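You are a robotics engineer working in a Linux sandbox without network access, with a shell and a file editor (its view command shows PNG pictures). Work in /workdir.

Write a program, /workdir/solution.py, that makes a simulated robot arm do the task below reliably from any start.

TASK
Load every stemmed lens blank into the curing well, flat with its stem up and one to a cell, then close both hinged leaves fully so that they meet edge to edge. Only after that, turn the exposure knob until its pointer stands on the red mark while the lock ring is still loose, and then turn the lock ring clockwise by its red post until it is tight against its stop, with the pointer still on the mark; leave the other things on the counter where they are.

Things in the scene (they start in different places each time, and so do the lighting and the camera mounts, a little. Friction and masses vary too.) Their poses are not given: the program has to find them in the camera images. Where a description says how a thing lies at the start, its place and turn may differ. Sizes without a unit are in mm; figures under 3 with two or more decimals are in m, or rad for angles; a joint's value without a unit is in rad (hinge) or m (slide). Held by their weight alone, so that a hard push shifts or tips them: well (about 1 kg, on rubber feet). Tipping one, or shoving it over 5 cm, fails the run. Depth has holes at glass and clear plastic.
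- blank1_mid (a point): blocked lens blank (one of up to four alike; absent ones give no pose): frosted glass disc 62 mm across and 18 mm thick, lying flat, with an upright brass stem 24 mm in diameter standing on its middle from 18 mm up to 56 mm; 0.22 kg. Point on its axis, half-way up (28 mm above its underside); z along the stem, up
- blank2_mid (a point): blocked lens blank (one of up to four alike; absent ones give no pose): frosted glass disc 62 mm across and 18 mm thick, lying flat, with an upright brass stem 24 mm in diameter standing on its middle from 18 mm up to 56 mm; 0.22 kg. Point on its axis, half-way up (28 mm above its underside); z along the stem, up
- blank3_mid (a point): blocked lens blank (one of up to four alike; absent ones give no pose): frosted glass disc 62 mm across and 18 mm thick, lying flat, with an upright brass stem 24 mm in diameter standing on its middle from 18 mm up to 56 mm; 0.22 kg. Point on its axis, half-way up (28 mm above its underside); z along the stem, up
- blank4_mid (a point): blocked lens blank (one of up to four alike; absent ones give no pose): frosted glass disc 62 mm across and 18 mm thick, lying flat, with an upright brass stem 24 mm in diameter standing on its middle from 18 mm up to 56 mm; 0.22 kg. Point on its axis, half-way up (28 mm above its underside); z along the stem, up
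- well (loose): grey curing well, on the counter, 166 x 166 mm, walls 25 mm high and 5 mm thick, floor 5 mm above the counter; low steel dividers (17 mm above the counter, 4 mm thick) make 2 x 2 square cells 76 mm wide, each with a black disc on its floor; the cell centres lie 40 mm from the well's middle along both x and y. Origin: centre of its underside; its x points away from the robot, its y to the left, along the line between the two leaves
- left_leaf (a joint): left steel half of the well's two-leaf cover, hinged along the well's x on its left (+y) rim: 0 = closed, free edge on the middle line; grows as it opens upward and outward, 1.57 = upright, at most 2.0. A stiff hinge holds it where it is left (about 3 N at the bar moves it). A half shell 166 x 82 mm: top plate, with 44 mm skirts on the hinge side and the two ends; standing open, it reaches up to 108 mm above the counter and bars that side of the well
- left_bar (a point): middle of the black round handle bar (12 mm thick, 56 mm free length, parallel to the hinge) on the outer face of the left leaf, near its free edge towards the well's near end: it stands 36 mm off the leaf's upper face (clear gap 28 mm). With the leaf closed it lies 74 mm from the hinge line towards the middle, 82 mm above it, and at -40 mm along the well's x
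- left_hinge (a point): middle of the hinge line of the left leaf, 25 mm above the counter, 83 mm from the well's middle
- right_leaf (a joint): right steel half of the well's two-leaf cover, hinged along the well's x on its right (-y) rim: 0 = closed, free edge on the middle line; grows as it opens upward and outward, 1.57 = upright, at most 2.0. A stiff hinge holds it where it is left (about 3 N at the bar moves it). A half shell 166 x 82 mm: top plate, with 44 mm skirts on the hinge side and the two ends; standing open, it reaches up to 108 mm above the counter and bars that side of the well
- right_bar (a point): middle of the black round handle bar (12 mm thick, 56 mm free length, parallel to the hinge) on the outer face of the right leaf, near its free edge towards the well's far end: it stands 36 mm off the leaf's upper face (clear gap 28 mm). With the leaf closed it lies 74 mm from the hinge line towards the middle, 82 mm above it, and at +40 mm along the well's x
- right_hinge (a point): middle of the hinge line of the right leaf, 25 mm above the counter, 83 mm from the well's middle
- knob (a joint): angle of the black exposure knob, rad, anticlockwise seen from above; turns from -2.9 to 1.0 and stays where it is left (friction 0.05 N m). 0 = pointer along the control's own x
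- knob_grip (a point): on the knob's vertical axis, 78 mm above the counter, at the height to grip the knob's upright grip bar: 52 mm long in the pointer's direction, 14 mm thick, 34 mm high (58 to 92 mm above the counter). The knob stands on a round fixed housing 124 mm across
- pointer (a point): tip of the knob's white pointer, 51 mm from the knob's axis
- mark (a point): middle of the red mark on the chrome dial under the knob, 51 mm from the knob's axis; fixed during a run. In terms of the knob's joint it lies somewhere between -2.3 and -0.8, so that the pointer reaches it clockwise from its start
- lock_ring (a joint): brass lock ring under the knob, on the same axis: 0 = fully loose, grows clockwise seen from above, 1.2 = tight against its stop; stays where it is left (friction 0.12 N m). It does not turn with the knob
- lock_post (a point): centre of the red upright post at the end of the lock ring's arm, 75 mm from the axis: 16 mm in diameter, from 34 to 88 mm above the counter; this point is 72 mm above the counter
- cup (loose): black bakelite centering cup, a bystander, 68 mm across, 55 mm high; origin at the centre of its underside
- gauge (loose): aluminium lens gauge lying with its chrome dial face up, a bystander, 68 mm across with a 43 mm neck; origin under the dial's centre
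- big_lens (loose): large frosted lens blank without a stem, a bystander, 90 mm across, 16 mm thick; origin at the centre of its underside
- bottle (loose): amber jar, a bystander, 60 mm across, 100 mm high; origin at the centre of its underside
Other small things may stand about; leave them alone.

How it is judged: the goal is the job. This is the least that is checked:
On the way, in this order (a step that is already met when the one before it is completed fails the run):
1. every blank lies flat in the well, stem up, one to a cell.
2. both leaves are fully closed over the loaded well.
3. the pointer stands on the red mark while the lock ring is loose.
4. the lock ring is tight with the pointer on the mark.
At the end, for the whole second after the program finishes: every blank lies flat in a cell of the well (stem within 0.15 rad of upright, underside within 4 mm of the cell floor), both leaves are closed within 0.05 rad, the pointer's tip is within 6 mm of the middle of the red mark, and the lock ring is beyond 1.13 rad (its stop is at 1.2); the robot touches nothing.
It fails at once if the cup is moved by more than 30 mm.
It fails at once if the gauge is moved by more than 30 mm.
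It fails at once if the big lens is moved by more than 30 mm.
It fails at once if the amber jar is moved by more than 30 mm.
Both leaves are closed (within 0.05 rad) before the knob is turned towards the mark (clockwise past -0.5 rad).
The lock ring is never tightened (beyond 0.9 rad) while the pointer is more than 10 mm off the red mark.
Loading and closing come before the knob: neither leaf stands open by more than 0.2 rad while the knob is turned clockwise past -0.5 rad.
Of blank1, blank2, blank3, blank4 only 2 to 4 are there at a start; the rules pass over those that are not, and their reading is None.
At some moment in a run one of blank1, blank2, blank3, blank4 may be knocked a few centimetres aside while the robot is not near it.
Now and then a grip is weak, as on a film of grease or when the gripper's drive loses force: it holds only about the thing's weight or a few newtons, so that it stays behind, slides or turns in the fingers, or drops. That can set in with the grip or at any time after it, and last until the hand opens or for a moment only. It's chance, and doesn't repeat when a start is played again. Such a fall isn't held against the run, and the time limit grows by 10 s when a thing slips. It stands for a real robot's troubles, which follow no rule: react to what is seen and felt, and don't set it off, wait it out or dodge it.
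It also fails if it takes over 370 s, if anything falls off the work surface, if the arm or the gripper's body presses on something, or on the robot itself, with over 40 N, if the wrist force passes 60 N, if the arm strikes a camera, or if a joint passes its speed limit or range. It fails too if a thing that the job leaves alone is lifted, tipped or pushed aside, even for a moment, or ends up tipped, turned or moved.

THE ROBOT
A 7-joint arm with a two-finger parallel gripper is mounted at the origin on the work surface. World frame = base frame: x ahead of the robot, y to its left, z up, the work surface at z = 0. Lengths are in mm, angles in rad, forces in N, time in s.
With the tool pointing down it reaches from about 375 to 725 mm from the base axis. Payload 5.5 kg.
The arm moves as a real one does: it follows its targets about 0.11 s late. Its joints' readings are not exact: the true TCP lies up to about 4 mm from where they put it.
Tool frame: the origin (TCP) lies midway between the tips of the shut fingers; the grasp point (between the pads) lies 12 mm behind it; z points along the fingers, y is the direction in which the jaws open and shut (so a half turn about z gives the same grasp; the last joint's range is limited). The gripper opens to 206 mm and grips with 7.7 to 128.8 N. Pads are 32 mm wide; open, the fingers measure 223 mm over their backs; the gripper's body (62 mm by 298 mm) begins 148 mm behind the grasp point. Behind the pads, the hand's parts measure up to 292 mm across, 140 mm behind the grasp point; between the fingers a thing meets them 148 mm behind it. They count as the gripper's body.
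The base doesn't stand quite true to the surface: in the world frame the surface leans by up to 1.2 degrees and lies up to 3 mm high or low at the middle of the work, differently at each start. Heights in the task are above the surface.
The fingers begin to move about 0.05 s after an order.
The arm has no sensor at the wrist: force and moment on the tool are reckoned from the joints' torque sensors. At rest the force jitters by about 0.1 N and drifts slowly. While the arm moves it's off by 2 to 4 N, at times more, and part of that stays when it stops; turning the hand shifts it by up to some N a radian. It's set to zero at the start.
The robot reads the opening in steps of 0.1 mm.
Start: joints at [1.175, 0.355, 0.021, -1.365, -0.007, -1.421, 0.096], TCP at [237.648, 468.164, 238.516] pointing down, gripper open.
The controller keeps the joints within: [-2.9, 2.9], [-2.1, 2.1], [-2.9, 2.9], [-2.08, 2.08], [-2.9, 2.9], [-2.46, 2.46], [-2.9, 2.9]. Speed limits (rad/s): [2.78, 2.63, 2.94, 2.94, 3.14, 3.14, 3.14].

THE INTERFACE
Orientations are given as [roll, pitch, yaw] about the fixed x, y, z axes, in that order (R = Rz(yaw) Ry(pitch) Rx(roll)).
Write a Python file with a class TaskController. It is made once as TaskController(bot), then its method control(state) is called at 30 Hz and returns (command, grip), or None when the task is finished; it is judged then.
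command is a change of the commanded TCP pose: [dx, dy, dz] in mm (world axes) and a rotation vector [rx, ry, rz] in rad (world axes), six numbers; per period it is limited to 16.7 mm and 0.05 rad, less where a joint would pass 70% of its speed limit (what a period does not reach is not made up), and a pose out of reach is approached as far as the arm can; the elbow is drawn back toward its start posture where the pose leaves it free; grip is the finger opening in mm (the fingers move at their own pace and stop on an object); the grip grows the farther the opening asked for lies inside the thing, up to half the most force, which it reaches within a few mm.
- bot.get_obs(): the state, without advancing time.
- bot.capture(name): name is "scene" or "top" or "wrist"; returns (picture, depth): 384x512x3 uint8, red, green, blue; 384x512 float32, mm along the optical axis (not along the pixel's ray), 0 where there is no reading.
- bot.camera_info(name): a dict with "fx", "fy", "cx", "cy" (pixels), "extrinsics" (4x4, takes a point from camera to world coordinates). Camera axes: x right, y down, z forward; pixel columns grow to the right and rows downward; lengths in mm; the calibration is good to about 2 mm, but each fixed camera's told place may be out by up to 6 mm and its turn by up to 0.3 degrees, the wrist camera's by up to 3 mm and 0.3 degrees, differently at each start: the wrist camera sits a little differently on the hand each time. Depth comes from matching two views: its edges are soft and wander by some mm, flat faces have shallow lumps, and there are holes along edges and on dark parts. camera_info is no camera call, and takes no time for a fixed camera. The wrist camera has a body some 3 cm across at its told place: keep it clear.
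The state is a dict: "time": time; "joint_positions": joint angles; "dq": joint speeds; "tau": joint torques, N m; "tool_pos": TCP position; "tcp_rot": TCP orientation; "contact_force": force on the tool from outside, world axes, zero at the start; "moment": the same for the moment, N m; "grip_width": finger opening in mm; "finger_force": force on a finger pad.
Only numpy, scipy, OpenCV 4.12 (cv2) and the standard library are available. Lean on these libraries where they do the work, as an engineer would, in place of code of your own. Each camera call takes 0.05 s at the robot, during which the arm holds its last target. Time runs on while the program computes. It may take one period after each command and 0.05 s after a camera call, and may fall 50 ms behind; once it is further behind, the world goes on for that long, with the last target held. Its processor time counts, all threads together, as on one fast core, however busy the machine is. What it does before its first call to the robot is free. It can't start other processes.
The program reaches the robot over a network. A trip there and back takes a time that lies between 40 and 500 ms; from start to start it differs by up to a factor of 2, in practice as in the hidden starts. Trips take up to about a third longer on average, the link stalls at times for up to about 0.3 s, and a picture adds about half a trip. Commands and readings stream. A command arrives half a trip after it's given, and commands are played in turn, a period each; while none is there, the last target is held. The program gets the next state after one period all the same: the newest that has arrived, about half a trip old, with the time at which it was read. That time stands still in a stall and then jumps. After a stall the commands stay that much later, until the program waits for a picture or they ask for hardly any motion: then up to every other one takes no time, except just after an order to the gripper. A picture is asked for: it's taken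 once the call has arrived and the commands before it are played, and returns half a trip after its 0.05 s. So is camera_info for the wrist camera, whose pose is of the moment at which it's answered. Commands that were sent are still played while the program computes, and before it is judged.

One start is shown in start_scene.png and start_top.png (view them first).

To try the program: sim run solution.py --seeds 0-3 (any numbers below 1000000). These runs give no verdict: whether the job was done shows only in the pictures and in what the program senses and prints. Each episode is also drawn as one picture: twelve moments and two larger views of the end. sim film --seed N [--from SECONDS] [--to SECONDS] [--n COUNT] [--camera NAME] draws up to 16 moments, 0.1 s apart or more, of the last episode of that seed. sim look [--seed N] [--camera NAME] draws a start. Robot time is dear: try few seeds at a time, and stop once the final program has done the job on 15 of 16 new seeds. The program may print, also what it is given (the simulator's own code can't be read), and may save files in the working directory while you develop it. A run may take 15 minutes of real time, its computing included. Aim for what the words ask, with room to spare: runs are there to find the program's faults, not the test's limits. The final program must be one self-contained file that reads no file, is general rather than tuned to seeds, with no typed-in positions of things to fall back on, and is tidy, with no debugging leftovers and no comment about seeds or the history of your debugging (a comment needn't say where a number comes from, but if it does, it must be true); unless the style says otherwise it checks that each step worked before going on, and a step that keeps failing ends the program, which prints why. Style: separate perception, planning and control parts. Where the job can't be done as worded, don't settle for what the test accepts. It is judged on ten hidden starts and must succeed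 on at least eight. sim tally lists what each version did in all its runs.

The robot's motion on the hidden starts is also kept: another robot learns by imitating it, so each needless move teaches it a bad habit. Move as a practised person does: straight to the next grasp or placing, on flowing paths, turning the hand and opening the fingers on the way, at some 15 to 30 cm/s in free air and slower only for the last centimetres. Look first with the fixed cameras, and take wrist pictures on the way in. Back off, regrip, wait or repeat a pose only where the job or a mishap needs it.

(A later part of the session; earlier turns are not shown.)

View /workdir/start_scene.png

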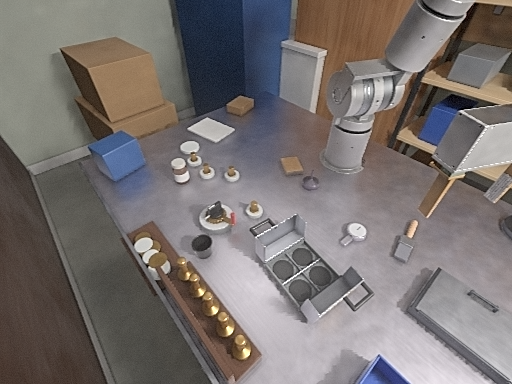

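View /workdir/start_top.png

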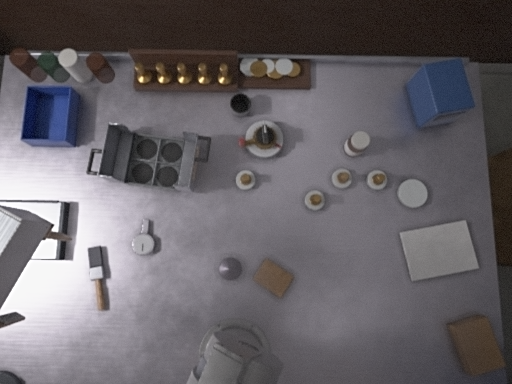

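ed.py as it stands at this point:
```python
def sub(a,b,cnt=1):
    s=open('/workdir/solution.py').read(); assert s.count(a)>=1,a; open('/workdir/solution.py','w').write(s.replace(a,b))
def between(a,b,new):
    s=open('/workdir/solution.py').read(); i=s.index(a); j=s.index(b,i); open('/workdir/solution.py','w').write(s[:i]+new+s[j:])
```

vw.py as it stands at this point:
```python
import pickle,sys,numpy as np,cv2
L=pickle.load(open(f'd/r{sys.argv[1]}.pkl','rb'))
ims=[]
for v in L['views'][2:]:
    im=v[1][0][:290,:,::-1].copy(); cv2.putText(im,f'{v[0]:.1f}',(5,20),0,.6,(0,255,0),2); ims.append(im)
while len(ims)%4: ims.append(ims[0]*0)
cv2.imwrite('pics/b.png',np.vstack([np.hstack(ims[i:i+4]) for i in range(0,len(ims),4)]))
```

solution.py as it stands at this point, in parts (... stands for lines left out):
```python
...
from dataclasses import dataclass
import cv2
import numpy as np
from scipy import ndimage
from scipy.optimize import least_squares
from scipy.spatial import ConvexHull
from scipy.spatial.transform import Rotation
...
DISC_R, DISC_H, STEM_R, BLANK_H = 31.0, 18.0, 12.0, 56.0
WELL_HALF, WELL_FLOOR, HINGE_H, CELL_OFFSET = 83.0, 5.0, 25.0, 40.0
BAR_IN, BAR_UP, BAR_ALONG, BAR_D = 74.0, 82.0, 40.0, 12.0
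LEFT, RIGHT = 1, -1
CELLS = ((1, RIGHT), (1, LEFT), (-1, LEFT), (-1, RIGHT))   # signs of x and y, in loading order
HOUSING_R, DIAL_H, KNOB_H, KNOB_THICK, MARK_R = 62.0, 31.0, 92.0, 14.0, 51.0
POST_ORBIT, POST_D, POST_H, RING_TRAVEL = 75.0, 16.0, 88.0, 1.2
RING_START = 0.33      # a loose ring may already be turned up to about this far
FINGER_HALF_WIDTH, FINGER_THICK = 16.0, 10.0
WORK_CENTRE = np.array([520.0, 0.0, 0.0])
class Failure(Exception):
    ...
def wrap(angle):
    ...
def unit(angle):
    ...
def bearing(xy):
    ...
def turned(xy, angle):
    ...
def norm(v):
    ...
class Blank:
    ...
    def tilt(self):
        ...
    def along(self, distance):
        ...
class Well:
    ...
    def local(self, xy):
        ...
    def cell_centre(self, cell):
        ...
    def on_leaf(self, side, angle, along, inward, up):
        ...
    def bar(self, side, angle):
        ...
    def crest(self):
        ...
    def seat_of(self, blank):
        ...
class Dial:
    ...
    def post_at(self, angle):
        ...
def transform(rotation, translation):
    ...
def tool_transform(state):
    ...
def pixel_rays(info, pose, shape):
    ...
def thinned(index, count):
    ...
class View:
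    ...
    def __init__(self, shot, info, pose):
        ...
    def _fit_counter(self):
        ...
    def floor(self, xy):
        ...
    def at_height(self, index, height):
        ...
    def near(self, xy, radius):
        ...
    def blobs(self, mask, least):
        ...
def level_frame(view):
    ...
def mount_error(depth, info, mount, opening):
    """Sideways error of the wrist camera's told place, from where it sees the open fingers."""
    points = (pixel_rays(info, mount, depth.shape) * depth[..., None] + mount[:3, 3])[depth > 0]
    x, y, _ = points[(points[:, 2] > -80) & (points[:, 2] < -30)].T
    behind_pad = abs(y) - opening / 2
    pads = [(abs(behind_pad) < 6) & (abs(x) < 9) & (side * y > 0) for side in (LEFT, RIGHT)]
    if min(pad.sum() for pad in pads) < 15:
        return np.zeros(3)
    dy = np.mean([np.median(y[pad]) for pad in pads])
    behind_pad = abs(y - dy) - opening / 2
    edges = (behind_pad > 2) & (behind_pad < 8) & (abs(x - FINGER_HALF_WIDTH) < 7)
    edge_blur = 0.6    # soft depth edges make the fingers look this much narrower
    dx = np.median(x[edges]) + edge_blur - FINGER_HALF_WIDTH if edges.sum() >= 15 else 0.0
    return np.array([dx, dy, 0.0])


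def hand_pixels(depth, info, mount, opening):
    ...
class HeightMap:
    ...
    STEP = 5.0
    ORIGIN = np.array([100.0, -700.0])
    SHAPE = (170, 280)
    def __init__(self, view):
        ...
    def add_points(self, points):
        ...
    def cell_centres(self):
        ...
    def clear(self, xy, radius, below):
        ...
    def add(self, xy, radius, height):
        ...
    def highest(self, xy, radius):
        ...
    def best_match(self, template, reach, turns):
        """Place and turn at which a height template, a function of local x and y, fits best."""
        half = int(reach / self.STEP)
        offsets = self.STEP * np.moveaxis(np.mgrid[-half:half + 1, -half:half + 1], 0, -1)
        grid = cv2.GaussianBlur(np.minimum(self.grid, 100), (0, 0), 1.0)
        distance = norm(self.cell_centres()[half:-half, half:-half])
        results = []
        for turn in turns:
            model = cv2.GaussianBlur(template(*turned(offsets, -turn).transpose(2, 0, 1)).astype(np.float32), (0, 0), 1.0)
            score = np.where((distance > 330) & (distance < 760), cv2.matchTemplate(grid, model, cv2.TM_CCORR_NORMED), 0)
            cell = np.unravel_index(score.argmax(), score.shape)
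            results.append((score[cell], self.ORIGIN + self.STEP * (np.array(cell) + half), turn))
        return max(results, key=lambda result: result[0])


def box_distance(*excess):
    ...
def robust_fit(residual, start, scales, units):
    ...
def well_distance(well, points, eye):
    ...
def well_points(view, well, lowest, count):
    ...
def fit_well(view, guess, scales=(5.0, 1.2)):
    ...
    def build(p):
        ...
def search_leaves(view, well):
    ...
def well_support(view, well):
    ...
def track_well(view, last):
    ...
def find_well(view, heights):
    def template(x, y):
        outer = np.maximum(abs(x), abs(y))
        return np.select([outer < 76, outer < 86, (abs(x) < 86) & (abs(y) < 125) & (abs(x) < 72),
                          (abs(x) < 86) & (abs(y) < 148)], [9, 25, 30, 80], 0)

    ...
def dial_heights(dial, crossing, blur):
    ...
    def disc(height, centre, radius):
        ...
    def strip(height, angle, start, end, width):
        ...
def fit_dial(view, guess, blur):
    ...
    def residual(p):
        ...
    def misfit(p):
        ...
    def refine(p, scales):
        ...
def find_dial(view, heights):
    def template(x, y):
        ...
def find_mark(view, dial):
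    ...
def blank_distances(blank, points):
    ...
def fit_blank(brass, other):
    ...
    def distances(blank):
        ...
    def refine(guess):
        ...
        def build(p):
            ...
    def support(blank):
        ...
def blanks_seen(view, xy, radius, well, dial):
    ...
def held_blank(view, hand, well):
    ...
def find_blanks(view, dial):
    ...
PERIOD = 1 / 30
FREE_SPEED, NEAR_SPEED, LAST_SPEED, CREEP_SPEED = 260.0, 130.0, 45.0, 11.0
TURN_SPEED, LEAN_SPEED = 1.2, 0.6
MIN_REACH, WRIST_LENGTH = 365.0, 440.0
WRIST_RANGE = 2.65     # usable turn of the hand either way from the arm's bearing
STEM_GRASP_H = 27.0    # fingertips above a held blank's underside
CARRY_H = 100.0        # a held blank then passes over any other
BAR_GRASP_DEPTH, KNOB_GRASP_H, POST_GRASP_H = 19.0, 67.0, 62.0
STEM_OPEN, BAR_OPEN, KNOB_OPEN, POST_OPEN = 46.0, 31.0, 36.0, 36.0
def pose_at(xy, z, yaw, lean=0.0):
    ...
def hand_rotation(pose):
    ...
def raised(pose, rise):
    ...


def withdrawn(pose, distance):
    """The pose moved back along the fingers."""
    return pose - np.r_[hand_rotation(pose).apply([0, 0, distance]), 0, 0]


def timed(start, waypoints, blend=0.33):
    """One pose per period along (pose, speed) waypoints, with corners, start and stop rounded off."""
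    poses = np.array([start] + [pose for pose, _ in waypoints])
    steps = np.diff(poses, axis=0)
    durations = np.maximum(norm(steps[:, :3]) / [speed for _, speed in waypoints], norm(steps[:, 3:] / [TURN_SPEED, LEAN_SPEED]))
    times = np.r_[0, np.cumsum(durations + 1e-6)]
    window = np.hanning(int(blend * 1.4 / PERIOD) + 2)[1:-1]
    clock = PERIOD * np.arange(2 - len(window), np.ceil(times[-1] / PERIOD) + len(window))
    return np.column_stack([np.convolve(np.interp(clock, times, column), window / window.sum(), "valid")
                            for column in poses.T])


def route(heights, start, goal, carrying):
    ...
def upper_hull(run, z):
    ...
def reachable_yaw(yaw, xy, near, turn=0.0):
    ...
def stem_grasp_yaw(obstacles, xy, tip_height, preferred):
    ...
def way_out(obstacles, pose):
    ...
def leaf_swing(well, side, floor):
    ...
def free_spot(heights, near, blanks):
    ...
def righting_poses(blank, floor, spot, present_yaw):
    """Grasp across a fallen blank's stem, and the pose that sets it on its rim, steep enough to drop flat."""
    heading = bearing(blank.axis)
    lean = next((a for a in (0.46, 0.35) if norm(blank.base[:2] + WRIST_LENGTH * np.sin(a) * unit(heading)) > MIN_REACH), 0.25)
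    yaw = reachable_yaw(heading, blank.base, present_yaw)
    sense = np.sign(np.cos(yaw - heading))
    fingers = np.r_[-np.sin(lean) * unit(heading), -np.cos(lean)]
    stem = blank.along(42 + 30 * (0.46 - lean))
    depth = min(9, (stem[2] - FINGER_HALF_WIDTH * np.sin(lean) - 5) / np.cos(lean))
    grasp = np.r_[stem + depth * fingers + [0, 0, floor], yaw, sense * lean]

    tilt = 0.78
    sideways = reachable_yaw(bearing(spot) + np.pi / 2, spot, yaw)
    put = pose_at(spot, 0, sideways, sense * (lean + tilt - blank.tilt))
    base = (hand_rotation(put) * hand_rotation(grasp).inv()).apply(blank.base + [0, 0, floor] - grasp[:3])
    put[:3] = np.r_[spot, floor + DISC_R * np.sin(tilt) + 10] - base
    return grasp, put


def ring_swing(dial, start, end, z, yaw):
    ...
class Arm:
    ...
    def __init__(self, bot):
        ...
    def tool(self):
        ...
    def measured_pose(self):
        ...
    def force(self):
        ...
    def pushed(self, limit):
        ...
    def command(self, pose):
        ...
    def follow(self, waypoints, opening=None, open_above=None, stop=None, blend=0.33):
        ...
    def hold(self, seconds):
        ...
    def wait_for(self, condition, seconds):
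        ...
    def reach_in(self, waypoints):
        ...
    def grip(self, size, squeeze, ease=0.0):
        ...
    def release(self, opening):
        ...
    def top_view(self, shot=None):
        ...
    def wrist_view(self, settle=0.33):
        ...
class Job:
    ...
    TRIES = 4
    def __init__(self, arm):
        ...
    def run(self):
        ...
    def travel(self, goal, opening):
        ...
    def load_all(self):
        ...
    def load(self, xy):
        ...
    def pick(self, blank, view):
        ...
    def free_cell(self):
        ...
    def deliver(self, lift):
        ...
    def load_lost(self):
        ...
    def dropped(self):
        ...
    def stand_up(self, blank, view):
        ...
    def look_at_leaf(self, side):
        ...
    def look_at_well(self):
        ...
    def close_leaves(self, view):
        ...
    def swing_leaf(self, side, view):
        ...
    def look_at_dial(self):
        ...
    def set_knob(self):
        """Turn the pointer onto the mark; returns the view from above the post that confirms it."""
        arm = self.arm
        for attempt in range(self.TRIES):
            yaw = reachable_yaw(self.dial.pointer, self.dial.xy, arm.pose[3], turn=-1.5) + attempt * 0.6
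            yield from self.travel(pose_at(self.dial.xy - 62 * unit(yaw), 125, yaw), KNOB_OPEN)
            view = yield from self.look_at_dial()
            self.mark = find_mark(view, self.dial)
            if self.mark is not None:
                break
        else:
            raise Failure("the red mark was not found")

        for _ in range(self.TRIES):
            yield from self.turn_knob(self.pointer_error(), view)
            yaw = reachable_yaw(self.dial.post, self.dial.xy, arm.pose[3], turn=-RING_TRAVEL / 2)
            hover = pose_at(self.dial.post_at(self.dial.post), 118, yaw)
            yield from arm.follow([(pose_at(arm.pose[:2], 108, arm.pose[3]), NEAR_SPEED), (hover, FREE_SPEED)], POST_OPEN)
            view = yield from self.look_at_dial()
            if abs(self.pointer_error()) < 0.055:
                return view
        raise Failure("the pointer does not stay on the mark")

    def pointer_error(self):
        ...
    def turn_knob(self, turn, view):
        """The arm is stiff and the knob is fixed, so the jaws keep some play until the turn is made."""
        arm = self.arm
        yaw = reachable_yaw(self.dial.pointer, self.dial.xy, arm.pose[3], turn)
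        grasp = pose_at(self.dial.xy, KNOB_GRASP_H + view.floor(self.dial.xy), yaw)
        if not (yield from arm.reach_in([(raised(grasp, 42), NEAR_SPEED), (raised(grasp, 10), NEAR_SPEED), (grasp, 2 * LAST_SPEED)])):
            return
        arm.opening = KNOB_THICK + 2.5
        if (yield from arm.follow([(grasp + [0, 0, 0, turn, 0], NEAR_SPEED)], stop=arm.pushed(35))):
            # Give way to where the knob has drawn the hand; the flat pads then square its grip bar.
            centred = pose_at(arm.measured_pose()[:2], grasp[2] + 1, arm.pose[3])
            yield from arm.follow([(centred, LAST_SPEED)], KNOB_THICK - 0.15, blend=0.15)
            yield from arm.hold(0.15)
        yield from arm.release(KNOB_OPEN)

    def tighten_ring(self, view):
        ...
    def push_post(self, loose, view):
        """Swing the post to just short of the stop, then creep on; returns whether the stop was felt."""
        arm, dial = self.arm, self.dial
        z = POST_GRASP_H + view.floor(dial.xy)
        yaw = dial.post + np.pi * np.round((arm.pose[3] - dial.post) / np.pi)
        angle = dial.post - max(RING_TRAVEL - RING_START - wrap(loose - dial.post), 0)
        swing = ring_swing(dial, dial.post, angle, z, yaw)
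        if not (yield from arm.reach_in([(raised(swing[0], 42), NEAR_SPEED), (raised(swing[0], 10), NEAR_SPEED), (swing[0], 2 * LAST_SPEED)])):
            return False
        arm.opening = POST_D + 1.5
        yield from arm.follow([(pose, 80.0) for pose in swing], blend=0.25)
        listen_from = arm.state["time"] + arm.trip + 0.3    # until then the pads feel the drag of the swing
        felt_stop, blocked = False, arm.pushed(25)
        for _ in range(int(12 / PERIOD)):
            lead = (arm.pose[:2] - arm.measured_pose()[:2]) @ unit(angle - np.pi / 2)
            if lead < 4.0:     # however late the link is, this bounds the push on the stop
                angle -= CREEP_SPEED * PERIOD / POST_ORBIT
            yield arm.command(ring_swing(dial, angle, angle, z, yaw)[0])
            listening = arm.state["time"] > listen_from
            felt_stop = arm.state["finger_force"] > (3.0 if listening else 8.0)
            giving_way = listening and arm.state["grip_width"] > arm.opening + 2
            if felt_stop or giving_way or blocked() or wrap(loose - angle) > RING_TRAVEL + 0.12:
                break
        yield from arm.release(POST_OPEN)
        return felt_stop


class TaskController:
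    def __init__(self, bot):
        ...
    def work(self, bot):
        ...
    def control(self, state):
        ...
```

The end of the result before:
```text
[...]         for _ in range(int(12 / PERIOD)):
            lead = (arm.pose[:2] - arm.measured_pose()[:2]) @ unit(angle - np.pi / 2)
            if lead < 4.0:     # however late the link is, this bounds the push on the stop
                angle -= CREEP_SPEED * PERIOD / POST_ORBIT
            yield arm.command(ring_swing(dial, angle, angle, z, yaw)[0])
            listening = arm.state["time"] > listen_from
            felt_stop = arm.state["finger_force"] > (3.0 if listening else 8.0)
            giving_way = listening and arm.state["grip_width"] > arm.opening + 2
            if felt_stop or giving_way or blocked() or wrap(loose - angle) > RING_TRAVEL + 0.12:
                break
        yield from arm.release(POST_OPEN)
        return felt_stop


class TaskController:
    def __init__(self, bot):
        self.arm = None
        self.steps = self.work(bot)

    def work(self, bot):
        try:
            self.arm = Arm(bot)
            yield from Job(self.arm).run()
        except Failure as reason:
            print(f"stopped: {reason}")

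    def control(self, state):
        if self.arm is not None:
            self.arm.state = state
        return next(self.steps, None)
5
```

```bash
cd /workdir; python3 - <<'E'
from ed import *
sub("            yaw = reachable_yaw(self.dial.post, self.dial.xy, arm.pose[3], turn=-RING_TRAVEL / 2)","            facing_knob = wrap(self.dial.post + np.pi)\n            yaw = reachable_yaw(facing_knob, self.dial.xy, facing_knob, turn=-RING_TRAVEL / 3)")
sub("# soft depth edges make the fingers look this much narrower","# in depth pictures the fingers' front edges read about this much short")
sub("    durations = np.maximum(norm(steps[:, :3]) / [speed for _, speed in waypoints], norm(steps[:, 3:] / [TURN_SPEED, LEAN_SPEED]))","    durations = np.maximum(norm(steps[:, :3]) / [speed for _, speed in waypoints],\n                           norm(steps[:, 3:] / [TURN_SPEED, LEAN_SPEED]))")
sub("    lean = next((a for a in (0.46, 0.35) if norm(blank.base[:2] + WRIST_LENGTH * np.sin(a) * unit(heading)) > MIN_REACH), 0.25)","    lean = next((a for a in (0.46, 0.35)\n                 if norm(blank.base[:2] + WRIST_LENGTH * np.sin(a) * unit(heading)) > MIN_REACH), 0.25)")
sub("arm.reach_in([(raised(grasp, 42), NEAR_SPEED), (raised(grasp, 10), NEAR_SPEED), (grasp, 2 * LAST_SPEED)])","arm.reach_in(from_above(grasp))")
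sub("arm.reach_in([(raised(swing[0], 42), NEAR_SPEED), (raised(swing[0], 10), NEAR_SPEED), (swing[0], 2 * LAST_SPEED)])","arm.reach_in(from_above(swing[0]))")
sub("def timed(",'''def from_above(grasp):
    """Waypoints straight down onto the knob or the post."""
    return [(raised(grasp, 42), NEAR_SPEED), (raised(grasp, 10), NEAR_SPEED), (grasp, 2 * LAST_SPEED)]


def timed(''')
sub("            score = np.where((distance > 330) & (distance < 760), cv2.matchTemplate(grid, model, cv2.TM_CCORR_NORMED), 0)","            score = cv2.matchTemplate(grid, model, cv2.TM_CCORR_NORMED) * ((distance > 330) & (distance < 760))")
sub("            model = cv2.GaussianBlur(template(*turned(offsets, -turn).transpose(2, 0, 1)).astype(np.float32), (0, 0), 1.0)","            model = template(*turned(offsets, -turn).transpose(2, 0, 1))\n            model = cv2.GaussianBlur(model.astype(np.float32), (0, 0), 1.0)")
sub("(abs(x) < 86) & (abs(y) < 125) & (abs(x) < 72),","(abs(x) < 72) & (abs(y) < 125),")
E
python3 t7.py | head -3; awk 'length>125' solution.py; sim run solution.py --seeds 2000-2007
```

```text
100 [0.91, 0.96] [589. 112.] -0.17 [1.8  1.77] [ 575. -251.] 0.64 2.45 2 [91, 91] reach 652.0 635.0 652.0 post-bar 156.0
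101 [0.84, 0.98] [580. 264.] 0.03 [1.66 1.76] [534. -68.] 0.37 1.82 4 [89, 80, 85, 88] reach 689.0 671.0 690.0 post-bar 139.0
102 [0.91, 0.96] [556. 165.] -0.06 [1.72 1.78] [ 529. -339.] 0.52 2.17 4 [102, 101, 93, 91] reach 629.0 614.0 631.0 post-bar 279.0
        return build(robust_fit(lambda p: distances(build(p)), np.r_[guess.along(28), 0, 0], (3.0, 1.0), [1, 1, 1, .03, .03]))
seed 2000: ran (61.02 s, 1.07 s of it while the program computed)
  peaks (forces smoothed over 0.04 s; joint_speed as a share of its limit): {'wrist_N': 19.68, 'joint_speed': 0.36}
  printed:
    done: 3 blanks seated, leaves at -0.003 and 0.002 rad, pointer 0.0 mm from the mark, ring turned 0.92 rad to its stop
seed 2001: ran (52.22 s, 1.02 s of it while the program computed)
  peaks (forces smoothed over 0.04 s; joint_speed as a share of its limit): {'wrist_N': 17.97, 'joint_speed': 0.35}
  printed:
    done: 2 blanks seated, leaves at 0.002 and 0.000 rad, pointer 0.4 mm from the mark, ring turned 1.12 rad to its stop
seed 2002: ran (62.08 s, 1.79 s of it while the program computed)
  peaks (forces smoothed over 0.04 s; joint_speed as a share of its limit): {'wrist_N': 26.66, 'joint_speed': 0.37}
  printed:
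    done: 3 blanks seated, leaves at -0.004 and -0.002 rad, pointer 0.1 mm from the mark, ring turned 0.98 rad to its stop
seed 2003: ran (51.13 s, 1.09 s of it while the program computed)
  peaks (forces smoothed over 0.04 s; joint_speed as a share of its limit): {'wrist_N': 24.23, 'joint_speed': 0.37}
  printed:
    done: 2 blanks seated, leaves at 0.003 and 0.005 rad, pointer 0.4 mm from the mark, ring turned 0.91 rad to its stop
seed 2004: ran (67.18 s, 1.71 s of it while the program computed)
  peaks (forces smoothed over 0.04 s; joint_speed as a share of its limit): {'wrist_N': 18.82, 'joint_speed': 0.35}
  printed:
    done: 4 blanks seated, leaves at 0.001 and 0.000 rad, pointer 0.8 mm from the mark, ring turned 1.03 rad to its stop
seed 2005: ran (48.7 s, 1.2 s of it while the program computed)
  peaks (forces smoothed over 0.04 s; joint_speed as a share of its limit): {'wrist_N': 19.77, 'joint_speed': 0.36}
  printed:
    done: 2 blanks seated, leaves at -0.000 and 0.001 rad, pointer 0.5 mm from the mark, ring turned 1.00 rad to its stop
seed 2006: ran (67.88 s, 1.77 s of it while the program computed)
  peaks (forces smoothed over 0.04 s; joint_speed as a share of its limit): {'wrist_N': 18.13, 'joint_speed': 0.36}
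  printed:
    done: 3 blanks seated, leaves at -0.001 and -0.003 rad, pointer 0.3 mm from the mark, ring turned 1.15 rad to its stop
seed 2007: ran (50.59 s, 1.38 s of it while the program computed)
  peaks (forces smoothed over 0.04 s; joint_speed as a share of its limit): {'wrist_N': 18.31, 'joint_speed': 0.35}
  printed:
    done: 2 blanks seated, leaves at 0.009 and 0.010 rad, pointer 0.7 mm from the mark, ring turned 1.06 rad to its stop
seed 2000 drawn, picture: /workdir/pics/film_71_2000.png
seed 2001 drawn, picture: /workdir/pics/film_71_2001.png
seed 2002 drawn, picture: /workdir/pics/film_71_2002.png
seed 2003 drawn, picture: /workdir/pics/film_71_2003.png
seed 2004 drawn, picture: /workdir/pics/film_71_2004.png
seed 2005 drawn, picture: /workdir/pics/film_71_2005.png
seed 2006 drawn, picture: /workdir/pics/film_71_2006.png
seed 2007 drawn, picture: /workdir/pics/film_71_2007.png
8 run
```

```bash
cd /workdir; sim run solution.py --seeds 2008-2015 | grep -v drawn; sim tally | tail -4
python3 - <<'E'
import cv2,glob,numpy as np
T=[]
for s in range(2000,2016):
    im=cv2.imread(glob.glob(f'pics/film_*_{s}.png')[0])
    t=np.hstack([cv2.resize(im[730:960,190:430],(345,330),interpolation=cv2.INTER_CUBIC),cv2.resize(im[520:650,980:1130],(380,330),interpolation=cv2.INTER_CUBIC)])
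    cv2.putText(t,str(s),(5,22),0,.7,(0,255,0),2); T.append(t)
T+=[T[0]*0]*2
cv2.imwrite('pics/b.png',np.vstack([np.hstack(T[i:i+3]) for i in range(0,18,3)]))
E
```

View /workdir/pics/b.png

```text
seed 2008: ran (71.15 s, 1.61 s of it while the program computed)
  peaks (forces smoothed over 0.04 s; joint_speed as a share of its limit): {'wrist_N': 27.51, 'joint_speed': 0.36}
  printed:
    done: 4 blanks seated, leaves at -0.002 and -0.006 rad, pointer 0.6 mm from the mark, ring turned 1.10 rad to its stop
seed 2009: ran (51.04 s, 1.12 s of it while the program computed)
  peaks (forces smoothed over 0.04 s; joint_speed as a share of its limit): {'wrist_N': 19.17, 'joint_speed': 0.36}
  printed:
    done: 2 blanks seated, leaves at -0.005 and 0.009 rad, pointer 0.1 mm from the mark, ring turned 1.14 rad to its stop
seed 2010: ran (66.87 s, 1.84 s of it while the program computed)
  peaks (forces smoothed over 0.04 s; joint_speed as a share of its limit): {'wrist_N': 20.53, 'joint_speed': 0.45}
  printed:
    done: 4 blanks seated, leaves at -0.000 and 0.002 rad, pointer 0.0 mm from the mark, ring turned 0.97 rad to its stop
seed 2011: ran (63.53 s, 1.41 s of it while the program computed)
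  peaks (forces smoothed over 0.04 s; joint_speed as a share of its limit): {'wrist_N': 20.52, 'joint_speed': 0.35}
  printed:
    done: 3 blanks seated, leaves at 0.003 and 0.002 rad, pointer 0.5 mm from the mark, ring turned 1.08 rad to its stop
seed 2012: ran (49.68 s, 1.09 s of it while the program computed)
  peaks (forces smoothed over 0.04 s; joint_speed as a share of its limit): {'wrist_N': 16.47, 'joint_speed': 0.36}
  printed:
    done: 2 blanks seated, leaves at -0.006 and -0.007 rad, pointer 0.3 mm from the mark, ring turned 1.14 rad to its stop
seed 2013: ran (63.78 s, 1.19 s of it while the program computed)
  peaks (forces smoothed over 0.04 s; joint_speed as a share of its limit): {'wrist_N': 16.28, 'joint_speed': 0.35}
  printed:
    done: 4 blanks seated, leaves at 0.001 and -0.000 rad, pointer 0.1 mm from the mark, ring turned 1.11 rad to its stop
seed 2014: ran (59.13 s, 1.19 s of it while the program computed)
  peaks (forces smoothed over 0.04 s; joint_speed as a share of its limit): {'wrist_N': 19.16, 'joint_speed': 0.35}
  printed:
    done: 3 blanks seated, leaves at 0.004 and 0.004 rad, pointer 0.3 mm from the mark, ring turned 1.10 rad to its stop
seed 2015: ran (69.42 s, 1.38 s of it while the program computed)
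  peaks (forces smoothed over 0.04 s; joint_speed as a share of its limit): {'wrist_N': 16.76, 'joint_speed': 0.35}
  printed:
    done: 4 blanks seated, leaves at -0.008 and -0.009 rad, pointer 0.3 mm from the mark, ring turned 0.92 rad to its stop
8 run
version 14, dev.py: 4 runs, on seeds 103,113,122,124; peak wrist force 29 N, highest fall 0 mm, largest shift of a thing to be left alone 0 mm
version 15, dev.py: 1 runs, on seeds 1; peak wrist force 17 N, highest fall 7 mm, largest shift of a thing to be left alone 0 mm
version 16, dev.py: 1 runs, on seeds 0; peak wrist force 32 N, highest fall 82 mm, largest shift of a thing to be left alone 10 mm
version 17, solution.py as it stands: 16 runs, on seeds 2000-2015; peak wrist force 28 N, highest fall 0 mm, largest shift of a thing to be left alone 0 mm
```

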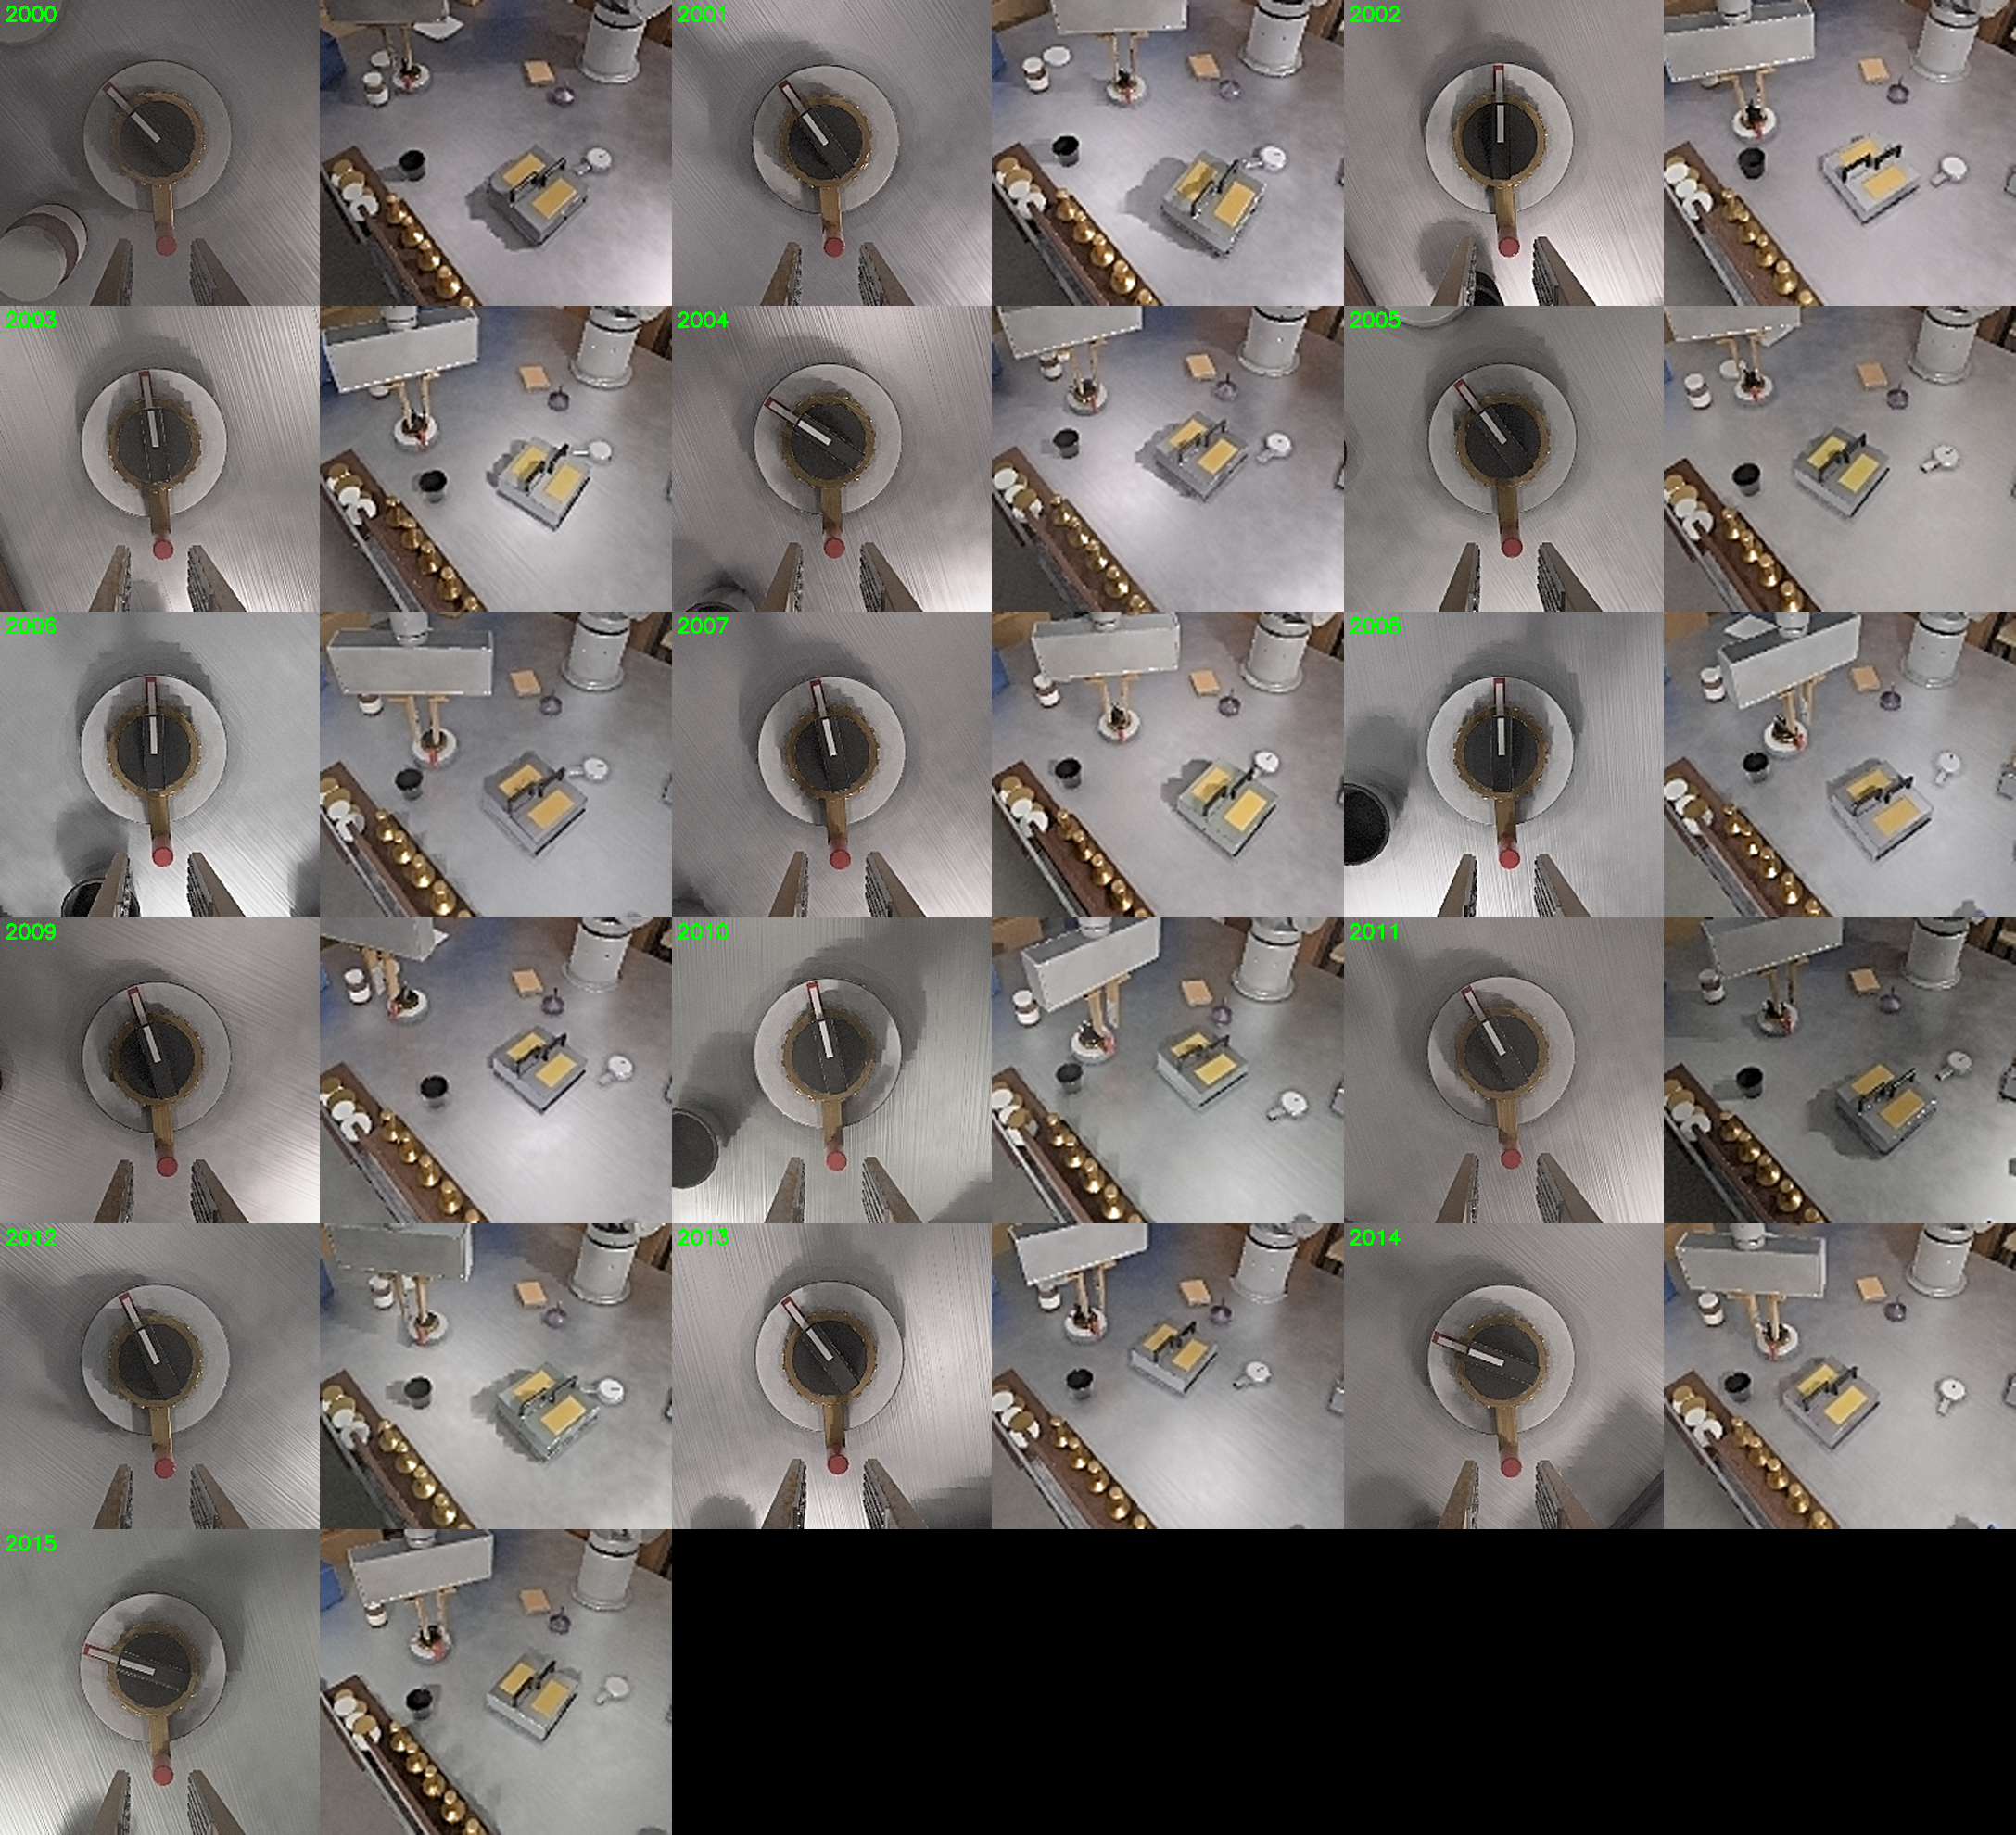

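```bash
cd /workdir; sim tally | cut -c1-190; sim film --seed 0 --from 39.2 --to 41.4 --n 12 --camera top; cp $(ls -t pics/part* | head -1) pics/c.png; sim film --seed 2006 --from 30 --to 67 --n 16 --camera wrist; cp $(ls -t pics/part* | head -1) pics/b.png; grep -n -i -E "seed|debug|open\(|pickle" solution.py
```

View /workdir/pics/c.png

View /workdir/pics/b.png

```text
versions 1-5: 44 runs
version 6, dev.py: 1 runs, on seeds 1; peak wrist force 13 N, highest fall 0 mm, largest shift of a thing to be left alone 0 mm
version 7, dev.py: 6 runs, on seeds 2-4,7-9; peak wrist force 24 N, highest fall 0 mm, largest shift of a thing to be left alone 0 mm
version 8, dev.py: 1 runs, on seeds 8; peak wrist force 18 N, highest fall 0 mm, largest shift of a thing to be left alone 0 mm
version 9, dev.py: 1 runs, on seeds 4; peak wrist force 23 N, highest fall 64 mm, largest shift of a thing to be left alone 0 mm
version 10, dev.py: 1 runs, on seeds 3; peak wrist force 10 N, highest fall 9 mm, largest shift of a thing to be left alone 0 mm
version 11, dev.py: 1 runs, on seeds 3; peak wrist force 50 N, highest fall 8 mm, largest shift of a thing to be left alone 0 mm
version 12, dev.py: 1 runs, on seeds 7; peak wrist force 61 N, highest fall 0 mm, largest shift of a thing to be left alone 0 mm
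version 13, dev.py: 1 runs, on seeds 3; peak wrist force 5 N, highest fall 10 mm, largest shift of a thing to be left alone 0 mm
version 14, dev.py: 4 runs, on seeds 103,113,122,124; peak wrist force 29 N, highest fall 0 mm, largest shift of a thing to be left alone 0 mm
version 15, dev.py: 1 runs, on seeds 1; peak wrist force 17 N, highest fall 7 mm, largest shift of a thing to be left alone 0 mm
version 16, dev.py: 1 runs, on seeds 0; peak wrist force 32 N, highest fall 82 mm, largest shift of a thing to be left alone 10 mm
version 17, solution.py as it stands: 16 runs, on seeds 2000-2015; peak wrist force 28 N, highest fall 0 mm, largest shift of a thing to be left alone 0 mm
picture: /workdir/pics/part_2_0.png
picture: /workdir/pics/part_3_2006.png
```

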